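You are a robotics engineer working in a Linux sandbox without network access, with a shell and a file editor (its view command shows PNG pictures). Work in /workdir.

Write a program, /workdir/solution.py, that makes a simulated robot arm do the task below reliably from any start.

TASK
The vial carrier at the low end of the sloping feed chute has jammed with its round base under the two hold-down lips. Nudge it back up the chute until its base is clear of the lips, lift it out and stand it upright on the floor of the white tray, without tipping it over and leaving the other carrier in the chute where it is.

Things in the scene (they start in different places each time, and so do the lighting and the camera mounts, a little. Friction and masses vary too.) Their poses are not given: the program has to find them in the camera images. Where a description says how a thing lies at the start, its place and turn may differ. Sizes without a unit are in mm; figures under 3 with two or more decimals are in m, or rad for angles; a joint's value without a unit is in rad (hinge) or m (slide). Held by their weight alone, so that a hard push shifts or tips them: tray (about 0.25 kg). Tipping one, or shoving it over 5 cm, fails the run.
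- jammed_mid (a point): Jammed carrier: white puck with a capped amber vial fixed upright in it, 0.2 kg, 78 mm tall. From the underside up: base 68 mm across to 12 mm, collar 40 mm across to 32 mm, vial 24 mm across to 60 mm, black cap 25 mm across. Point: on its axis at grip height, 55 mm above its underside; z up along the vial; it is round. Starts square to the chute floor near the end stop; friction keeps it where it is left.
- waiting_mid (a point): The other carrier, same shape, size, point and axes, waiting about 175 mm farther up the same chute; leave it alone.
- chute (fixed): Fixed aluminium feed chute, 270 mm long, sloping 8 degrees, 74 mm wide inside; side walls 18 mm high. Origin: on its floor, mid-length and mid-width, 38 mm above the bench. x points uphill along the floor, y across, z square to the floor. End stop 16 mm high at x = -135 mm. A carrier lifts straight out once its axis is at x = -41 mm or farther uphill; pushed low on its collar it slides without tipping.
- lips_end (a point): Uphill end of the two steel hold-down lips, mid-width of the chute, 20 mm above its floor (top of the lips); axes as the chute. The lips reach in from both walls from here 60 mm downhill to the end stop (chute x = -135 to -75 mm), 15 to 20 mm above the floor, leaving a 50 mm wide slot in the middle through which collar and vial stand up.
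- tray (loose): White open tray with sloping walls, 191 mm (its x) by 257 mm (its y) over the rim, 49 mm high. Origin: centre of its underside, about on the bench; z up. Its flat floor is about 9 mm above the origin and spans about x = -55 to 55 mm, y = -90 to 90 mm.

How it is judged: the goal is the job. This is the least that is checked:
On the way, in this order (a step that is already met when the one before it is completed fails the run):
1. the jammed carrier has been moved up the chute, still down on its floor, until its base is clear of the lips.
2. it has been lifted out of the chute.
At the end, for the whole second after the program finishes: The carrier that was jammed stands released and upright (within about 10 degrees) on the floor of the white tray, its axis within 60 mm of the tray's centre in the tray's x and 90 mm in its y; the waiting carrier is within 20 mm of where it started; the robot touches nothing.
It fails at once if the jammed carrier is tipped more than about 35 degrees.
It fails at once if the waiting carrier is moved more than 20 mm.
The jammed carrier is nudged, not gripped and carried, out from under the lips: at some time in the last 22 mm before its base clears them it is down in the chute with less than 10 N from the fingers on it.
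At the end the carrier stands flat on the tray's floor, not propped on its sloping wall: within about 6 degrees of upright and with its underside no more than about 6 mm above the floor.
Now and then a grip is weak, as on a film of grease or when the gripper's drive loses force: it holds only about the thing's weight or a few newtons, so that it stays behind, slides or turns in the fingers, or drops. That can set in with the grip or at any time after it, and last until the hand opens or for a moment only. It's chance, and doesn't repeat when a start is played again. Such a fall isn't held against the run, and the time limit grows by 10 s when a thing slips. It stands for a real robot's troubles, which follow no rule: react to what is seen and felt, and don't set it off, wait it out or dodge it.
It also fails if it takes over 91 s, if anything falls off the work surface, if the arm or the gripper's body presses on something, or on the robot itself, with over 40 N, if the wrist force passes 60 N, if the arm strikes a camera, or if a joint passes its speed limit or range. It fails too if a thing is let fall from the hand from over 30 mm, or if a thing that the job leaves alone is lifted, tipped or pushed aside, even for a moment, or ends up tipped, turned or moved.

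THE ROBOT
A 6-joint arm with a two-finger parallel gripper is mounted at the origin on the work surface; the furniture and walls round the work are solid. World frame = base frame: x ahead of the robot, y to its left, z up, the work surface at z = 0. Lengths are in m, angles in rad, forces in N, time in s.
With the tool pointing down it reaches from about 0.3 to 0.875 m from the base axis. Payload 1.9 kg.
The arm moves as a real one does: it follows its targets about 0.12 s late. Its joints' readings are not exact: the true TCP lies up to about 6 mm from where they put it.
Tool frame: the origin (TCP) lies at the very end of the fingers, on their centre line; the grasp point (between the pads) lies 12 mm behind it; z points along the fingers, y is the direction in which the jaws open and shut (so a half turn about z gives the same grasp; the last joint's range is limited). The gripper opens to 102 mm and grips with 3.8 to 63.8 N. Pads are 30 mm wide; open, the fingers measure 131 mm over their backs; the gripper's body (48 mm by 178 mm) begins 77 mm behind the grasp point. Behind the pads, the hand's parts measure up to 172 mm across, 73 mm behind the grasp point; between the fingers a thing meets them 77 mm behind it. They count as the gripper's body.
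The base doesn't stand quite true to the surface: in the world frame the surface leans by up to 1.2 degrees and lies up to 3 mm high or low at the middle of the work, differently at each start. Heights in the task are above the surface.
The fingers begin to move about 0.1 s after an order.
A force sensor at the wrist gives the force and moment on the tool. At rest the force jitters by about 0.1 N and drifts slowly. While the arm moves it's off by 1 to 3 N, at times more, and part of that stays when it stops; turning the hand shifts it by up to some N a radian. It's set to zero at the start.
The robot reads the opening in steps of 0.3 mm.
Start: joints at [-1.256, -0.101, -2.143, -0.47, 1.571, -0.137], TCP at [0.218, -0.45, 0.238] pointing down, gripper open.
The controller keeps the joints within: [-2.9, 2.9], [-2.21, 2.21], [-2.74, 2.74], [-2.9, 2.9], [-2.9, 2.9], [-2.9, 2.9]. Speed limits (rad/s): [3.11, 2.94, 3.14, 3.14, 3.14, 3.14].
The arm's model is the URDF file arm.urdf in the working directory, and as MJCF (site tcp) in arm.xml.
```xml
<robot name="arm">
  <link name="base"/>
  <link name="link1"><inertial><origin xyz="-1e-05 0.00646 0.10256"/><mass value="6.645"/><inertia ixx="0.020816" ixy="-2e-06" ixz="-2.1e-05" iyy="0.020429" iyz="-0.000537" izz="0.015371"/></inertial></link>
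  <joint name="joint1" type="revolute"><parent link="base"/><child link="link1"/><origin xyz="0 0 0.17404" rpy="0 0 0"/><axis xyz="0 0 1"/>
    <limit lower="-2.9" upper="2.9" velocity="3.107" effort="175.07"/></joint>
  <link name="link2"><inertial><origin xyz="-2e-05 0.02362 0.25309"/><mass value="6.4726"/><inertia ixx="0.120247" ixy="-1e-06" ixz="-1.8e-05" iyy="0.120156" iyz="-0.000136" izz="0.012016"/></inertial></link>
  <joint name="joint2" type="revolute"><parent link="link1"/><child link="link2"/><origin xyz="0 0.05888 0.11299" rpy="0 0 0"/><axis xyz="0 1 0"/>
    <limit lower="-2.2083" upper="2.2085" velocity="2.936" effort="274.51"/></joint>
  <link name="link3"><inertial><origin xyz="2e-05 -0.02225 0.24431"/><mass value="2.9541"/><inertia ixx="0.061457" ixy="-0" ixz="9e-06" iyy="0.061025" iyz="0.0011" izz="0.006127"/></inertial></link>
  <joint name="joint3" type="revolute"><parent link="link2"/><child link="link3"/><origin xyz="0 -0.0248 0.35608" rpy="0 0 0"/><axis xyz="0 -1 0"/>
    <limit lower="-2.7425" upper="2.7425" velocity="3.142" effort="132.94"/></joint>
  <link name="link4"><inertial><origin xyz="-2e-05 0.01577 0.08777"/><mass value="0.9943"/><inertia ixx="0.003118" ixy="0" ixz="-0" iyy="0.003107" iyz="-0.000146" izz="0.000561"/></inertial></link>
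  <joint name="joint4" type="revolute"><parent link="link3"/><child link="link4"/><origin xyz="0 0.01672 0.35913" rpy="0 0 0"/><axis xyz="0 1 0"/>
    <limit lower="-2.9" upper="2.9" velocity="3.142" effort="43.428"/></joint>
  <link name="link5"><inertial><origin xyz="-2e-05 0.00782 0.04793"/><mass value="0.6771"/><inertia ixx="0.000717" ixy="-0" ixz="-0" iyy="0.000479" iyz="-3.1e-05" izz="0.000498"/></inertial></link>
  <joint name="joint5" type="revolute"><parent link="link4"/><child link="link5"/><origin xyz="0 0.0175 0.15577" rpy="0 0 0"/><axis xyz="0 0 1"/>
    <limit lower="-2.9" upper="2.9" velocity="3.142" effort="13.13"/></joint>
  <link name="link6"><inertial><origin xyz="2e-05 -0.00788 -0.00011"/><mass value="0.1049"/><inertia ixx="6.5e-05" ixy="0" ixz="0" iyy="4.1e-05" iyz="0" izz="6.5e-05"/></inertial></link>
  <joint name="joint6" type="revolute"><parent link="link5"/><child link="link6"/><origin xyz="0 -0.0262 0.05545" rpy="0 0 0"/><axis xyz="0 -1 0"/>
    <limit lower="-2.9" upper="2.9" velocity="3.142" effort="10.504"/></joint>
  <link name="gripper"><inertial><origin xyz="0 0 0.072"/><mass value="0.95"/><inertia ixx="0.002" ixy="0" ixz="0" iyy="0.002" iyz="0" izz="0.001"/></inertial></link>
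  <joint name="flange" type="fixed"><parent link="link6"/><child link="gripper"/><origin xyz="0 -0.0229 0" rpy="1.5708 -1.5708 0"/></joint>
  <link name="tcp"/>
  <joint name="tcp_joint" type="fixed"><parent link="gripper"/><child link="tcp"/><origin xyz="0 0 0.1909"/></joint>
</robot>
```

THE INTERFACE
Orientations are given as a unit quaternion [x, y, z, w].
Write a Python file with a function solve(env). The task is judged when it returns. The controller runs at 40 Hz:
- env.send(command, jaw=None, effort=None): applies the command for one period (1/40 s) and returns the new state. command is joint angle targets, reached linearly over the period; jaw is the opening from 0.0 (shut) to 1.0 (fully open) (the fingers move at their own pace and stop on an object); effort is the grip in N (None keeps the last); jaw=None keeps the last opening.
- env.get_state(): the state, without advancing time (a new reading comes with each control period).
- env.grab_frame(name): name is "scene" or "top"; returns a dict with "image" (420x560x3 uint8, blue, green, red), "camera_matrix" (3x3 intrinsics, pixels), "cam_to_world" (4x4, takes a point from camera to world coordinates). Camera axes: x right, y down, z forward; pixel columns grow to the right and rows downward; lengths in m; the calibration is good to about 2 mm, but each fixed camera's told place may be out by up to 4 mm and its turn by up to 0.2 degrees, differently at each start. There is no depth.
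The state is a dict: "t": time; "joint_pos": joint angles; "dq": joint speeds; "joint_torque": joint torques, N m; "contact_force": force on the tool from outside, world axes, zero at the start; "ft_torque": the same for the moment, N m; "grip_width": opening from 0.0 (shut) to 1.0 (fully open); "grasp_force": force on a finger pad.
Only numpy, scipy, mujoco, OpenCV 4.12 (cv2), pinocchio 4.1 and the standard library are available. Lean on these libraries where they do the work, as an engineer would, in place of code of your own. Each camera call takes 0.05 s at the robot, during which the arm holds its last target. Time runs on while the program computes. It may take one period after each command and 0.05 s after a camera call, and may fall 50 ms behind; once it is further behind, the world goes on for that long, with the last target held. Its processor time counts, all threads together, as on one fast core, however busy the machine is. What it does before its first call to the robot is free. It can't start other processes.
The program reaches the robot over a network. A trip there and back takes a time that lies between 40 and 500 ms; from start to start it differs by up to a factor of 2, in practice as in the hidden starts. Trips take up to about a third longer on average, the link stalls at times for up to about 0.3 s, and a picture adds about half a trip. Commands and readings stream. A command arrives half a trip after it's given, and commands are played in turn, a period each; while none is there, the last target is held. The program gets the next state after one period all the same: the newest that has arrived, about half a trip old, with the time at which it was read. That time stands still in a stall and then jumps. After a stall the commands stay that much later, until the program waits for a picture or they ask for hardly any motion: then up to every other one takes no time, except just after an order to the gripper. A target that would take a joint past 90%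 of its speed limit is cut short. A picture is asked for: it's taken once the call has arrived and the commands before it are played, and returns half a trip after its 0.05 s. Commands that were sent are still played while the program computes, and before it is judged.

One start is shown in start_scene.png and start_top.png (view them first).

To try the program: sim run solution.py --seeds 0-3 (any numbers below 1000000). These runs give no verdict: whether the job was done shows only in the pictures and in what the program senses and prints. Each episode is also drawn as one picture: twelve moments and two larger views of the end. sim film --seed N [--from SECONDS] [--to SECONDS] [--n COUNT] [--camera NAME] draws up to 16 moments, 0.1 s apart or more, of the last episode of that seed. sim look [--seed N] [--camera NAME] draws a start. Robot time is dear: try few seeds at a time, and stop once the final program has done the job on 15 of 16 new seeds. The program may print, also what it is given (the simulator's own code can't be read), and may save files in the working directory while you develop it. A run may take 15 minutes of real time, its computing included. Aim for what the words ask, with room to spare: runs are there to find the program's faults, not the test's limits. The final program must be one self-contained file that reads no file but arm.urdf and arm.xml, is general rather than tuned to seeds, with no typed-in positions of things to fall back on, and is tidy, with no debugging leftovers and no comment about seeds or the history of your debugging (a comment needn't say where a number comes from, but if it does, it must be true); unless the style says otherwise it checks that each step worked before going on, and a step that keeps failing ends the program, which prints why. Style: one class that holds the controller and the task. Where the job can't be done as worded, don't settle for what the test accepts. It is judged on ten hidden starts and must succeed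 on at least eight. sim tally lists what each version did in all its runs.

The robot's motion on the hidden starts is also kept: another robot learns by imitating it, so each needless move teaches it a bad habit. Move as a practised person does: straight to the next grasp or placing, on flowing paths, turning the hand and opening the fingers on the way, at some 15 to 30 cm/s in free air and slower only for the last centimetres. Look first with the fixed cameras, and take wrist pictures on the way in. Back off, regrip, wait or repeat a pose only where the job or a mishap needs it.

View /workdir/start_scene.png

View /workdir/start_top.png

```bash
cd /workdir; ls -la; cat arm.xml; sim --help; nproc
```

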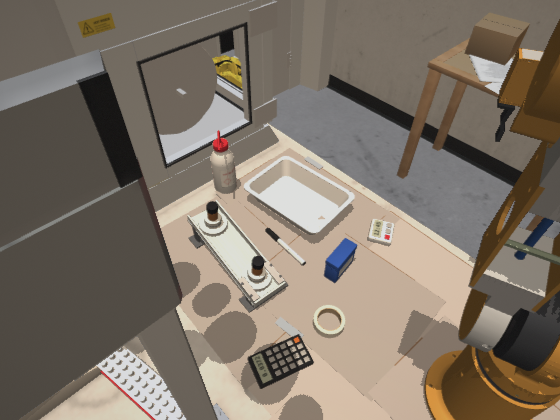

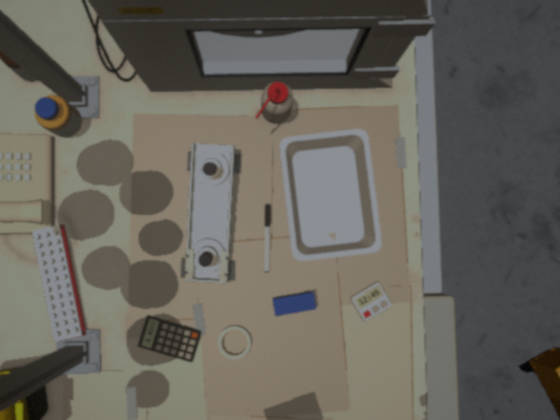

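```text
total 564
drwxr-xr-x  3 agent agent   4096 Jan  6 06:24 .
drwxr-xr-x 23 root  root    4096 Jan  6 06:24 ..
-rw-r--r--  1 agent agent   3054 Jan  1  1970 arm.urdf
-rw-r--r--  1 agent agent   2091 Jan  1  1970 arm.xml
drwxr-xr-x  2 agent agent   4096 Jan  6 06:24 pics
-rw-r--r--  1 agent agent 270973 Jan  1  1970 start_scene.png
-rw-r--r--  1 agent agent 279872 Jan  1  1970 start_top.png
<mujoco model="arm">
  <compiler angle="radian" eulerseq="XYZ"/>
  <worldbody>
    <body name="link1" pos="0 0 0.17404" euler="0 0 0">
      <joint name="joint1" axis="0 0 1" range="-2.9 2.9" armature="6.65"/>
      <inertial pos="-1e-05 0.00646 0.10256" mass="6.645" fullinertia="0.020816 0.020429 0.015371 -2e-06 -2.1e-05 -0.000537"/>
      <body name="link2" pos="0 0.05888 0.11299" euler="0 0 0">
        <joint name="joint2" axis="0 1 0" range="-2.2083 2.2085" armature="11.3"/>
        <inertial pos="-2e-05 0.02362 0.25309" mass="6.4726" fullinertia="0.120247 0.120156 0.012016 -1e-06 -1.8e-05 -0.000136"/>
        <body name="link3" pos="0 -0.0248 0.35608" euler="0 0 0">
          <joint name="joint3" axis="0 -1 0" range="-2.7425 2.7425" armature="2.36"/>
          <inertial pos="2e-05 -0.02225 0.24431" mass="2.9541" fullinertia="0.061457 0.061025 0.006127 -0 9e-06 0.0011"/>
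          <body name="link4" pos="0 0.01672 0.35913" euler="0 0 0">
            <joint name="joint4" axis="0 1 0" range="-2.9 2.9" armature="0.246"/>
            <inertial pos="-2e-05 0.01577 0.08777" mass="0.9943" fullinertia="0.003118 0.003107 0.000561 0 -0 -0.000146"/>
            <body name="link5" pos="0 0.0175 0.15577" euler="0 0 0">
              <joint name="joint5" axis="0 0 1" range="-2.9 2.9" armature="0.0996"/>
              <inertial pos="-2e-05 0.00782 0.04793" mass="0.6771" fullinertia="0.000717 0.000479 0.000498 -0 -0 -3.1e-05"/>
              <body name="link6" pos="0 -0.0262 0.05545" euler="0 0 0">
                <joint name="joint6" axis="0 -1 0" range="-2.9 2.9" armature="0.0619"/>
                <inertial pos="2e-05 -0.00788 -0.00011" mass="0.1049" fullinertia="6.5e-05 4.1e-05 6.5e-05 0 0 0"/>
                <body name="gripper" pos="0 -0.0229 0" euler="1.5708 -1.5708 0">
                  <inertial pos="0 0 0.072" mass="0.95" diaginertia="0.002 0.002 0.001"/>
                  <site name="tcp" pos="0 0 0.1909"/>
                </body>
              </body>
            </body>
          </body>
        </body>
      </body>
    </body>
  </worldbody>
</mujoco>usage: sim [-h] {run,look,film,tally} ...

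positional arguments:
  {run,look,film,tally}

options:
  -h, --help            show this help message and exit
4
```

```bash
cd /workdir; sim run --help; sim look --help; sim film --help; mkdir -p d; cat > grab.py <<'E'
import numpy as np, pickle, time, os
def solve(env):
    s=env.get_state(); print(s)
    out={}
    for n in ("top","scene"):
        out[n]=env.grab_frame(n); print(n, env.get_state()["t"], out[n]["camera_matrix"], out[n]["cam_to_world"])
    out["top2"]=env.grab_frame("top")
    k=len(os.listdir("d"))
    pickle.dump(out,open("d/%d_%d.pkl"%(k,time.time_ns()%100000),"wb"))
E
sim run grab.py --seeds 0-0; ls d pics
```

```text
usage: sim run [-h] [--seeds SEEDS] [--film] program

positional arguments:
  program

options:
  -h, --help     show this help message and exit
  --seeds SEEDS
  --film
usage: sim look [-h] [--seed SEED] [--camera CAMERA]

options:
  -h, --help       show this help message and exit
  --seed SEED
  --camera CAMERA
usage: sim film [-h] [--seed SEED] [--from START] [--to STOP] [--n N]
                [--camera CAMERA]

options:
  -h, --help       show this help message and exit
  --seed SEED
  --from START
  --to STOP
  --n N
  --camera CAMERA
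seed 0: ran (2.07 s)
  peaks (forces smoothed over 0.04 s; joint_speed as a share of its limit): {'wrist_N': 0.02, 'joint_speed': 0.0}
  printed:
    {'t': 0.0, 'joint_pos': array([-1.25600292, -0.10090829, -2.14261729, -0.46979024,  1.57080134,
           -0.13701681]), 'dq': array([ 0.0017722 , -0.00098193, -0.0030462 , -0.00196619, -0.00294902,
            0.00030244]), 'joint_torque': array([-1.20465085e-01, -1.54737292e+01,  2.11519313e+01, -4.51030089e+00,
           -4.75745250e-03,  3.17918579e-03]), 'contact_force': array([0., 0., 0.]), 'ft_torque': array([-7.89015563e-05, -1.11017010e-03,  6.71553441e-04]), 'grasp_force': 0.0, 'grip_width': 1.0005590427618674}
    top 0.1833 [[682.92663973   0.         272.97656196]
     [  0.         682.92663973 209.63416656]
     [  0.           0.           1.        ]] [[ 0.004103   -0.99766891  0.06811693  0.47330331]
     [-0.99994785 -0.00345626  0.00960968  0.00784954]
     [-0.00935185 -0.0681528  -0.99763106  1.4032829 ]
     [ 0.          0.          0.          1.        ]]
    scene 0.45 [[395.8459774    0.         280.65006487]
     [  0.         395.8459774  213.42282058]
     [  0.           0.           1.        ]] [[-0.68915026 -0.51966691  0.5049933   0.07187234]
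     [-0.72413667  0.51931151 -0.45380793  0.40373147]
     [-0.02641987 -0.67842602 -0.73419352  0.75854282]
     [ 0.          0.          0.          1.        ]]
1 run
d:
0_19708.pkl

pics:
```

```bash
cd /workdir; sim run grab.py --seeds 1-11 | grep -E "seed|top|scene"; ls d pics; cat > show.py <<'E'
import pickle,glob,cv2,numpy as np
fs=sorted(glob.glob('d/*.pkl'),key=lambda f:__import__('os').path.getmtime(f))
D=[pickle.load(open(f,'rb')) for f in fs]
for n in('top','scene'):
    ims=[d[n]['image'] for d in D[:12]]
    cv2.imwrite(f'all_{n}.png',np.vstack([np.hstack(ims[i:i+3]) for i in range(0,12,3)]))
for d in D: print(d['top']['cam_to_world'][:3,3],d['scene']['cam_to_world'][:3,3],d['top']['camera_matrix'][0],d['scene']['camera_matrix'][0])
E
python3 show.py
```

View /workdir/all_top.png

View /workdir/all_scene.png

```text
seed 1: ran (2.04 s)
    top 0.175 [[682.92663973   0.         272.97656196]
    scene 0.4417 [[395.8459774    0.         280.65006487]
seed 2: ran (1.92 s)
    top 0.15 [[682.92663973   0.         272.97656196]
    scene 0.3417 [[395.8459774    0.         280.65006487]
seed 3: ran (1.82 s)
    top 0.1333 [[682.92663973   0.         272.97656196]
    scene 0.3083 [[395.8459774    0.         280.65006487]
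seed 4: ran (1.93 s)
    top 0.15 [[682.92663973   0.         272.97656196]
    scene 0.3667 [[395.8459774    0.         280.65006487]
seed 5: ran (2.36 s)
    top 0.4167 [[682.92663973   0.         272.97656196]
    scene 0.6917 [[395.8459774    0.         280.65006487]
seed 6: ran (1.9 s)
    top 0.1417 [[682.92663973   0.         272.97656196]
    scene 0.375 [[395.8459774    0.         280.65006487]
seed 7: ran (1.97 s)
    top 0.1583 [[682.92663973   0.         272.97656196]
    scene 0.3833 [[395.8459774    0.         280.65006487]
seed 8: ran (2.17 s)
    top 0.2167 [[682.92663973   0.         272.97656196]
    scene 0.5167 [[395.8459774    0.         280.65006487]
seed 9: ran (1.97 s)
    top 0.1667 [[682.92663973   0.         272.97656196]
    scene 0.3917 [[395.8459774    0.         280.65006487]
seed 10: ran (2.12 s)
    top 0.2083 [[682.92663973   0.         272.97656196]
    scene 0.45 [[395.8459774    0.         280.65006487]
seed 11: ran (1.92 s)
    top 0.1417 [[682.92663973   0.         272.97656196]
    scene 0.35 [[395.8459774    0.         280.65006487]
d:
0_19708.pkl
10_47420.pkl
11_8680.pkl
1_53751.pkl
2_64722.pkl
3_94668.pkl
4_7411.pkl
5_73844.pkl
6_57801.pkl
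7_12225.pkl
8_2690.pkl
9_57226.pkl

pics:
[0.47330331 0.00784954 1.4032829 ] [0.07187234 0.40373147 0.75854282] [682.92663973   0.         272.97656196] [395.8459774    0.         280.65006487]
[0.49822016 0.01355597 1.39853366] [0.09949186 0.43078144 0.76281996] [682.92663973   0.         272.97656196] [395.8459774    0.         280.65006487]
[ 0.44692556 -0.00325614  1.41531655] [0.06138778 0.41708255 0.75630386] [682.92663973   0.         272.97656196] [395.8459774    0.         280.65006487]
[ 0.45457538 -0.01429939  1.42313762] [0.06489886 0.39964657 0.76502736] [682.92663973   0.         272.97656196] [395.8459774    0.         280.65006487]
[0.49325521 0.01544955 1.39879824] [0.09236017 0.43562995 0.78259829] [682.92663973   0.         272.97656196] [395.8459774    0.         280.65006487]
[ 0.47962892 -0.01311382  1.42748403] [0.10002856 0.43561587 0.787287  ] [682.92663973   0.         272.97656196] [395.8459774    0.         280.65006487]
[ 0.45117007 -0.0134042   1.42352862] [0.07783704 0.42554502 0.75995626] [682.92663973   0.         272.97656196] [395.8459774    0.         280.65006487]
[ 4.63823953e-01 -6.35709308e-04  1.39448324e+00] [0.05117371 0.40496304 0.75275505] [682.92663973   0.         272.97656196] [395.8459774    0.         280.65006487]
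[0.45939955 0.0208297  1.41477799] [0.06097874 0.43170206 0.77520327] [682.92663973   0.         272.97656196] [395.8459774    0.         280.65006487]
[0.46607658 0.01531033 1.42095802] [0.07950211 0.44862209 0.75527547] [682.92663973   0.         272.97656196] [395.8459774    0.         280.65006487]
[0.44180781 0.0187665  1.39110058] [0.05330747 0.44039156 0.76425062] [682.92663973   0.         272.97656196] [395.8459774    0.         280.65006487]
[ 0.4825269  -0.00229979  1.43014251] [0.06875553 0.4257504  0.76203142] [682.92663973   0.         272.97656196] [395.8459774    0.         280.65006487]
```

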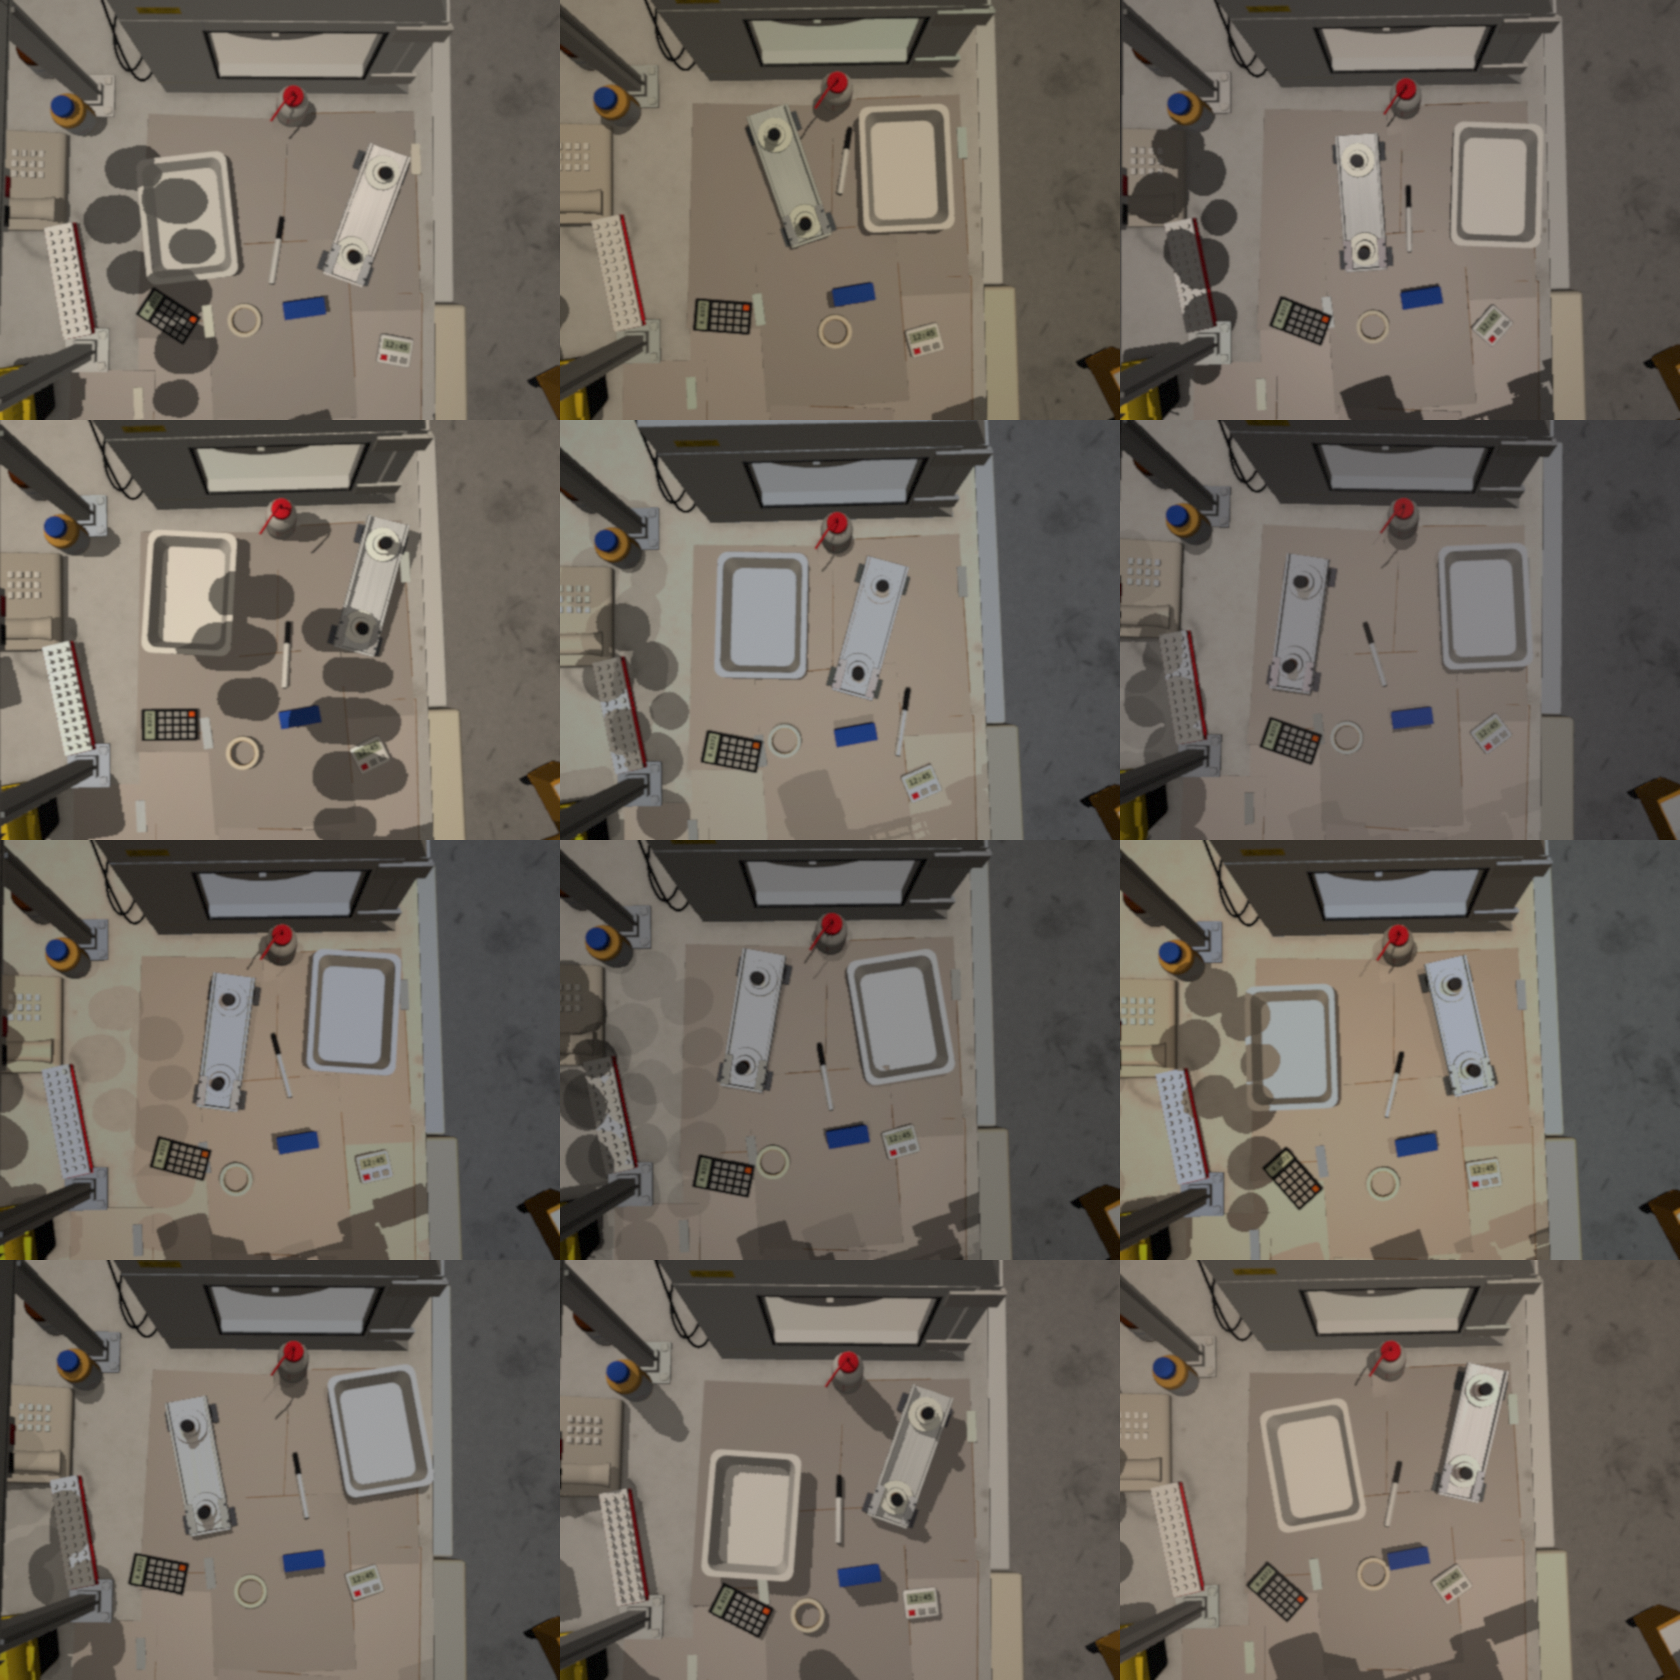

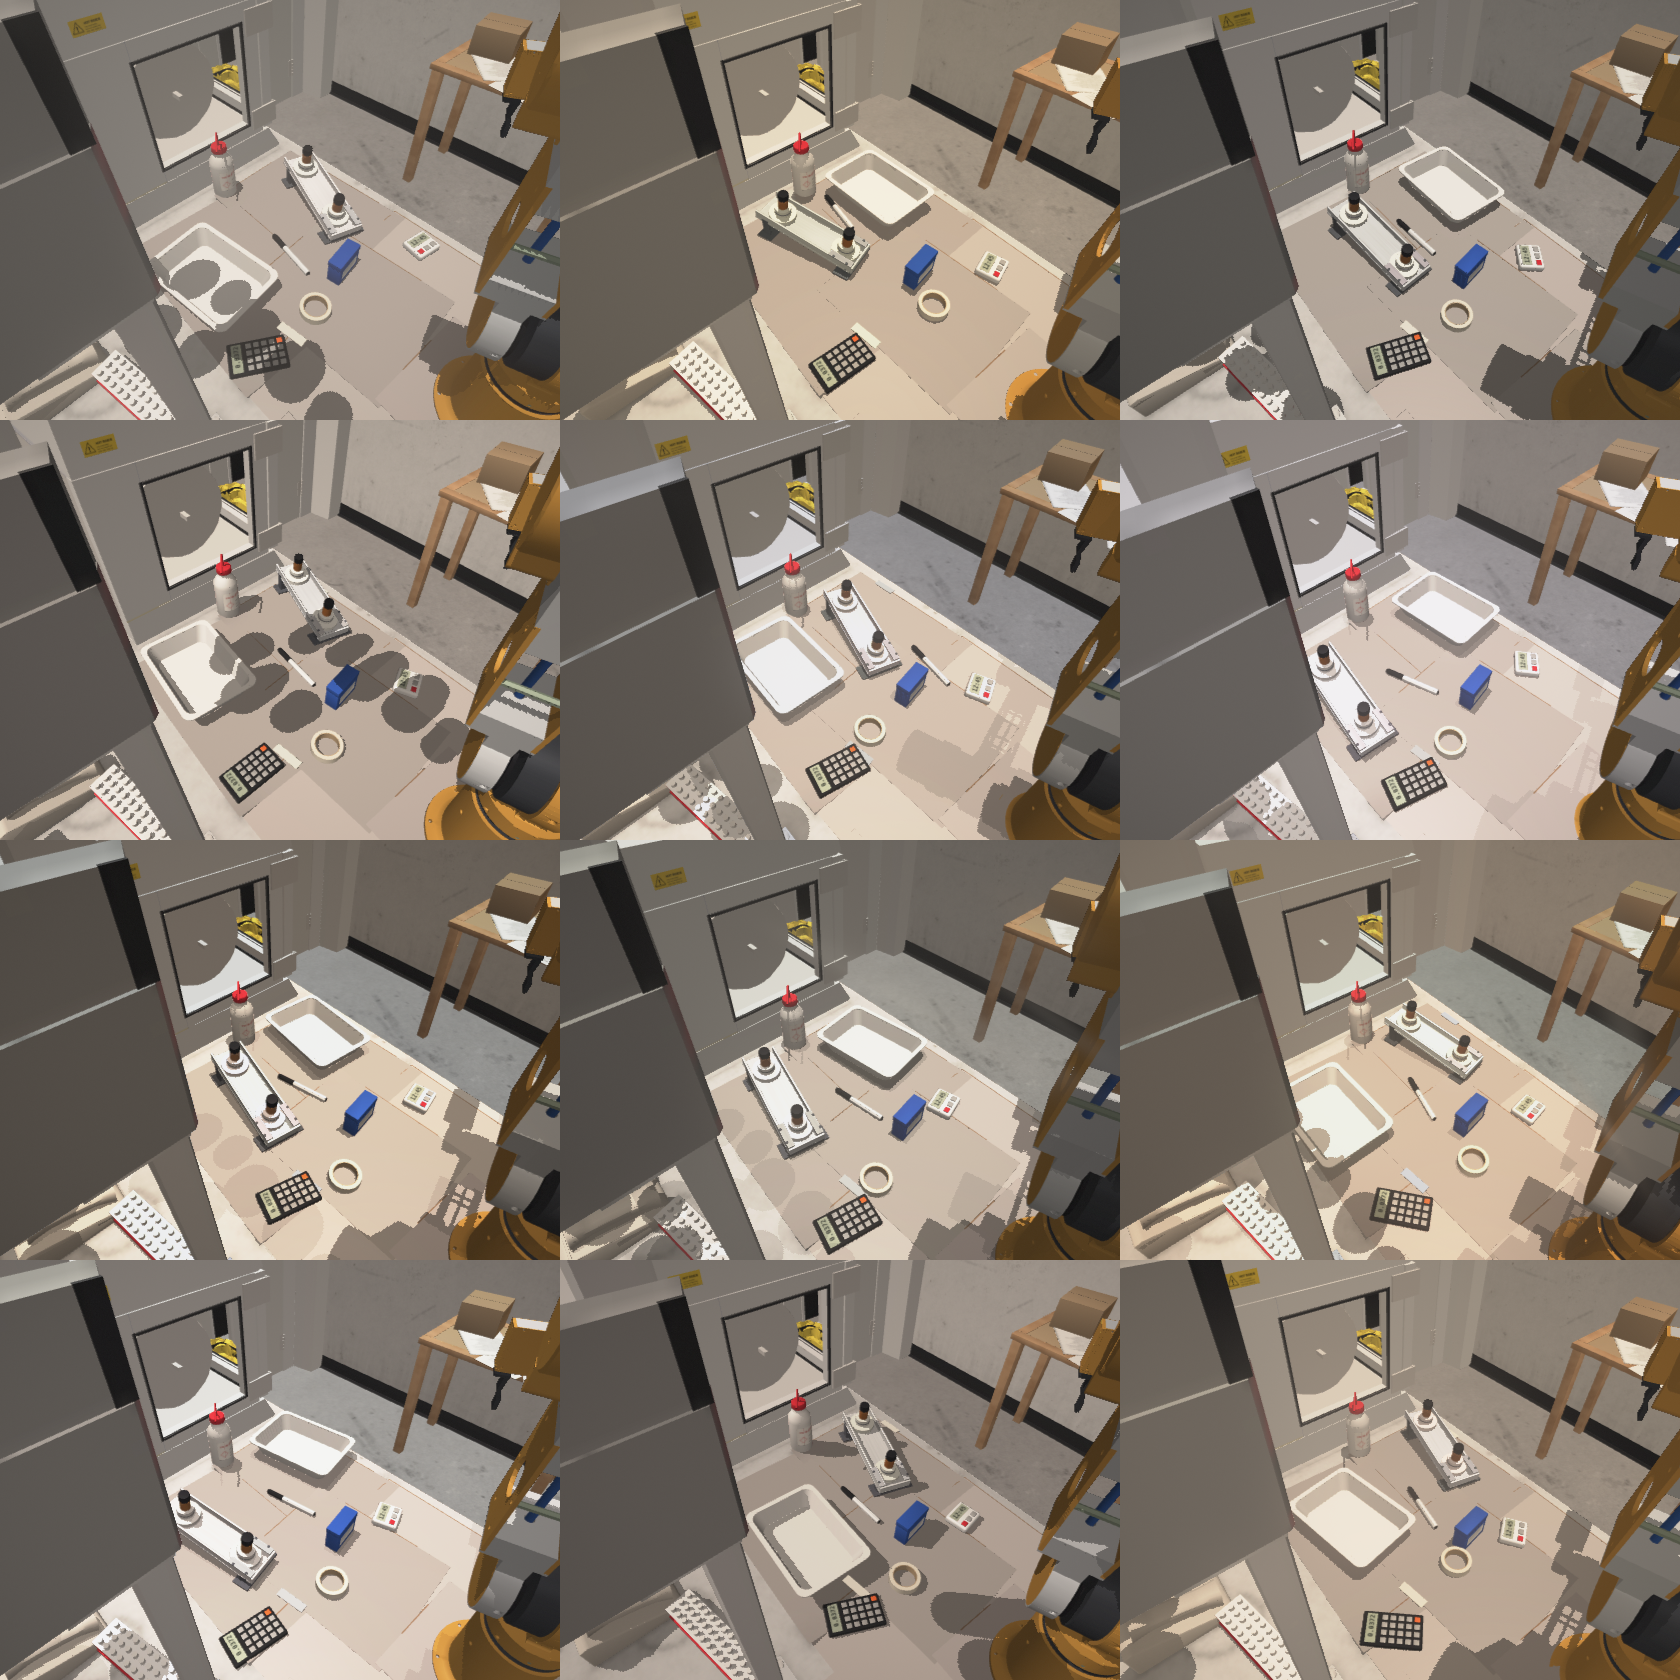

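```bash
cd /workdir; cat > z.py <<'E'
import pickle,glob,cv2,numpy as np
def L(k): return pickle.load(open(glob.glob(f'd/{k}_*.pkl')[0],'rb'))
def crop(im,x,y,w,h,s): return cv2.resize(im[y:y+h,x:x+w],None,fx=s,fy=s,interpolation=cv2.INTER_CUBIC)
if __name__=='__main__':
  a=[crop(L(2)['top']['image'],190,120,100,160,5),crop(L(3)['top']['image'],320,85,100,160,5),crop(L(10)['top']['image'],300,115,100,160,5)]
  b=[crop(L(2)['scene']['image'],205,185,125,125,4),crop(L(3)['scene']['image'],250,115,125,125,4),crop(L(9)['scene']['image'],160,215,125,125,4)]
  cv2.imwrite('z.png',np.vstack([np.hstack(a),np.hstack(b)]))
  d=L(0); print(np.std(d['top']['image'].astype(float)-d['top2']['image']))
E
python3 z.py
```

View /workdir/z.png

```text
1.3010631907953918
```

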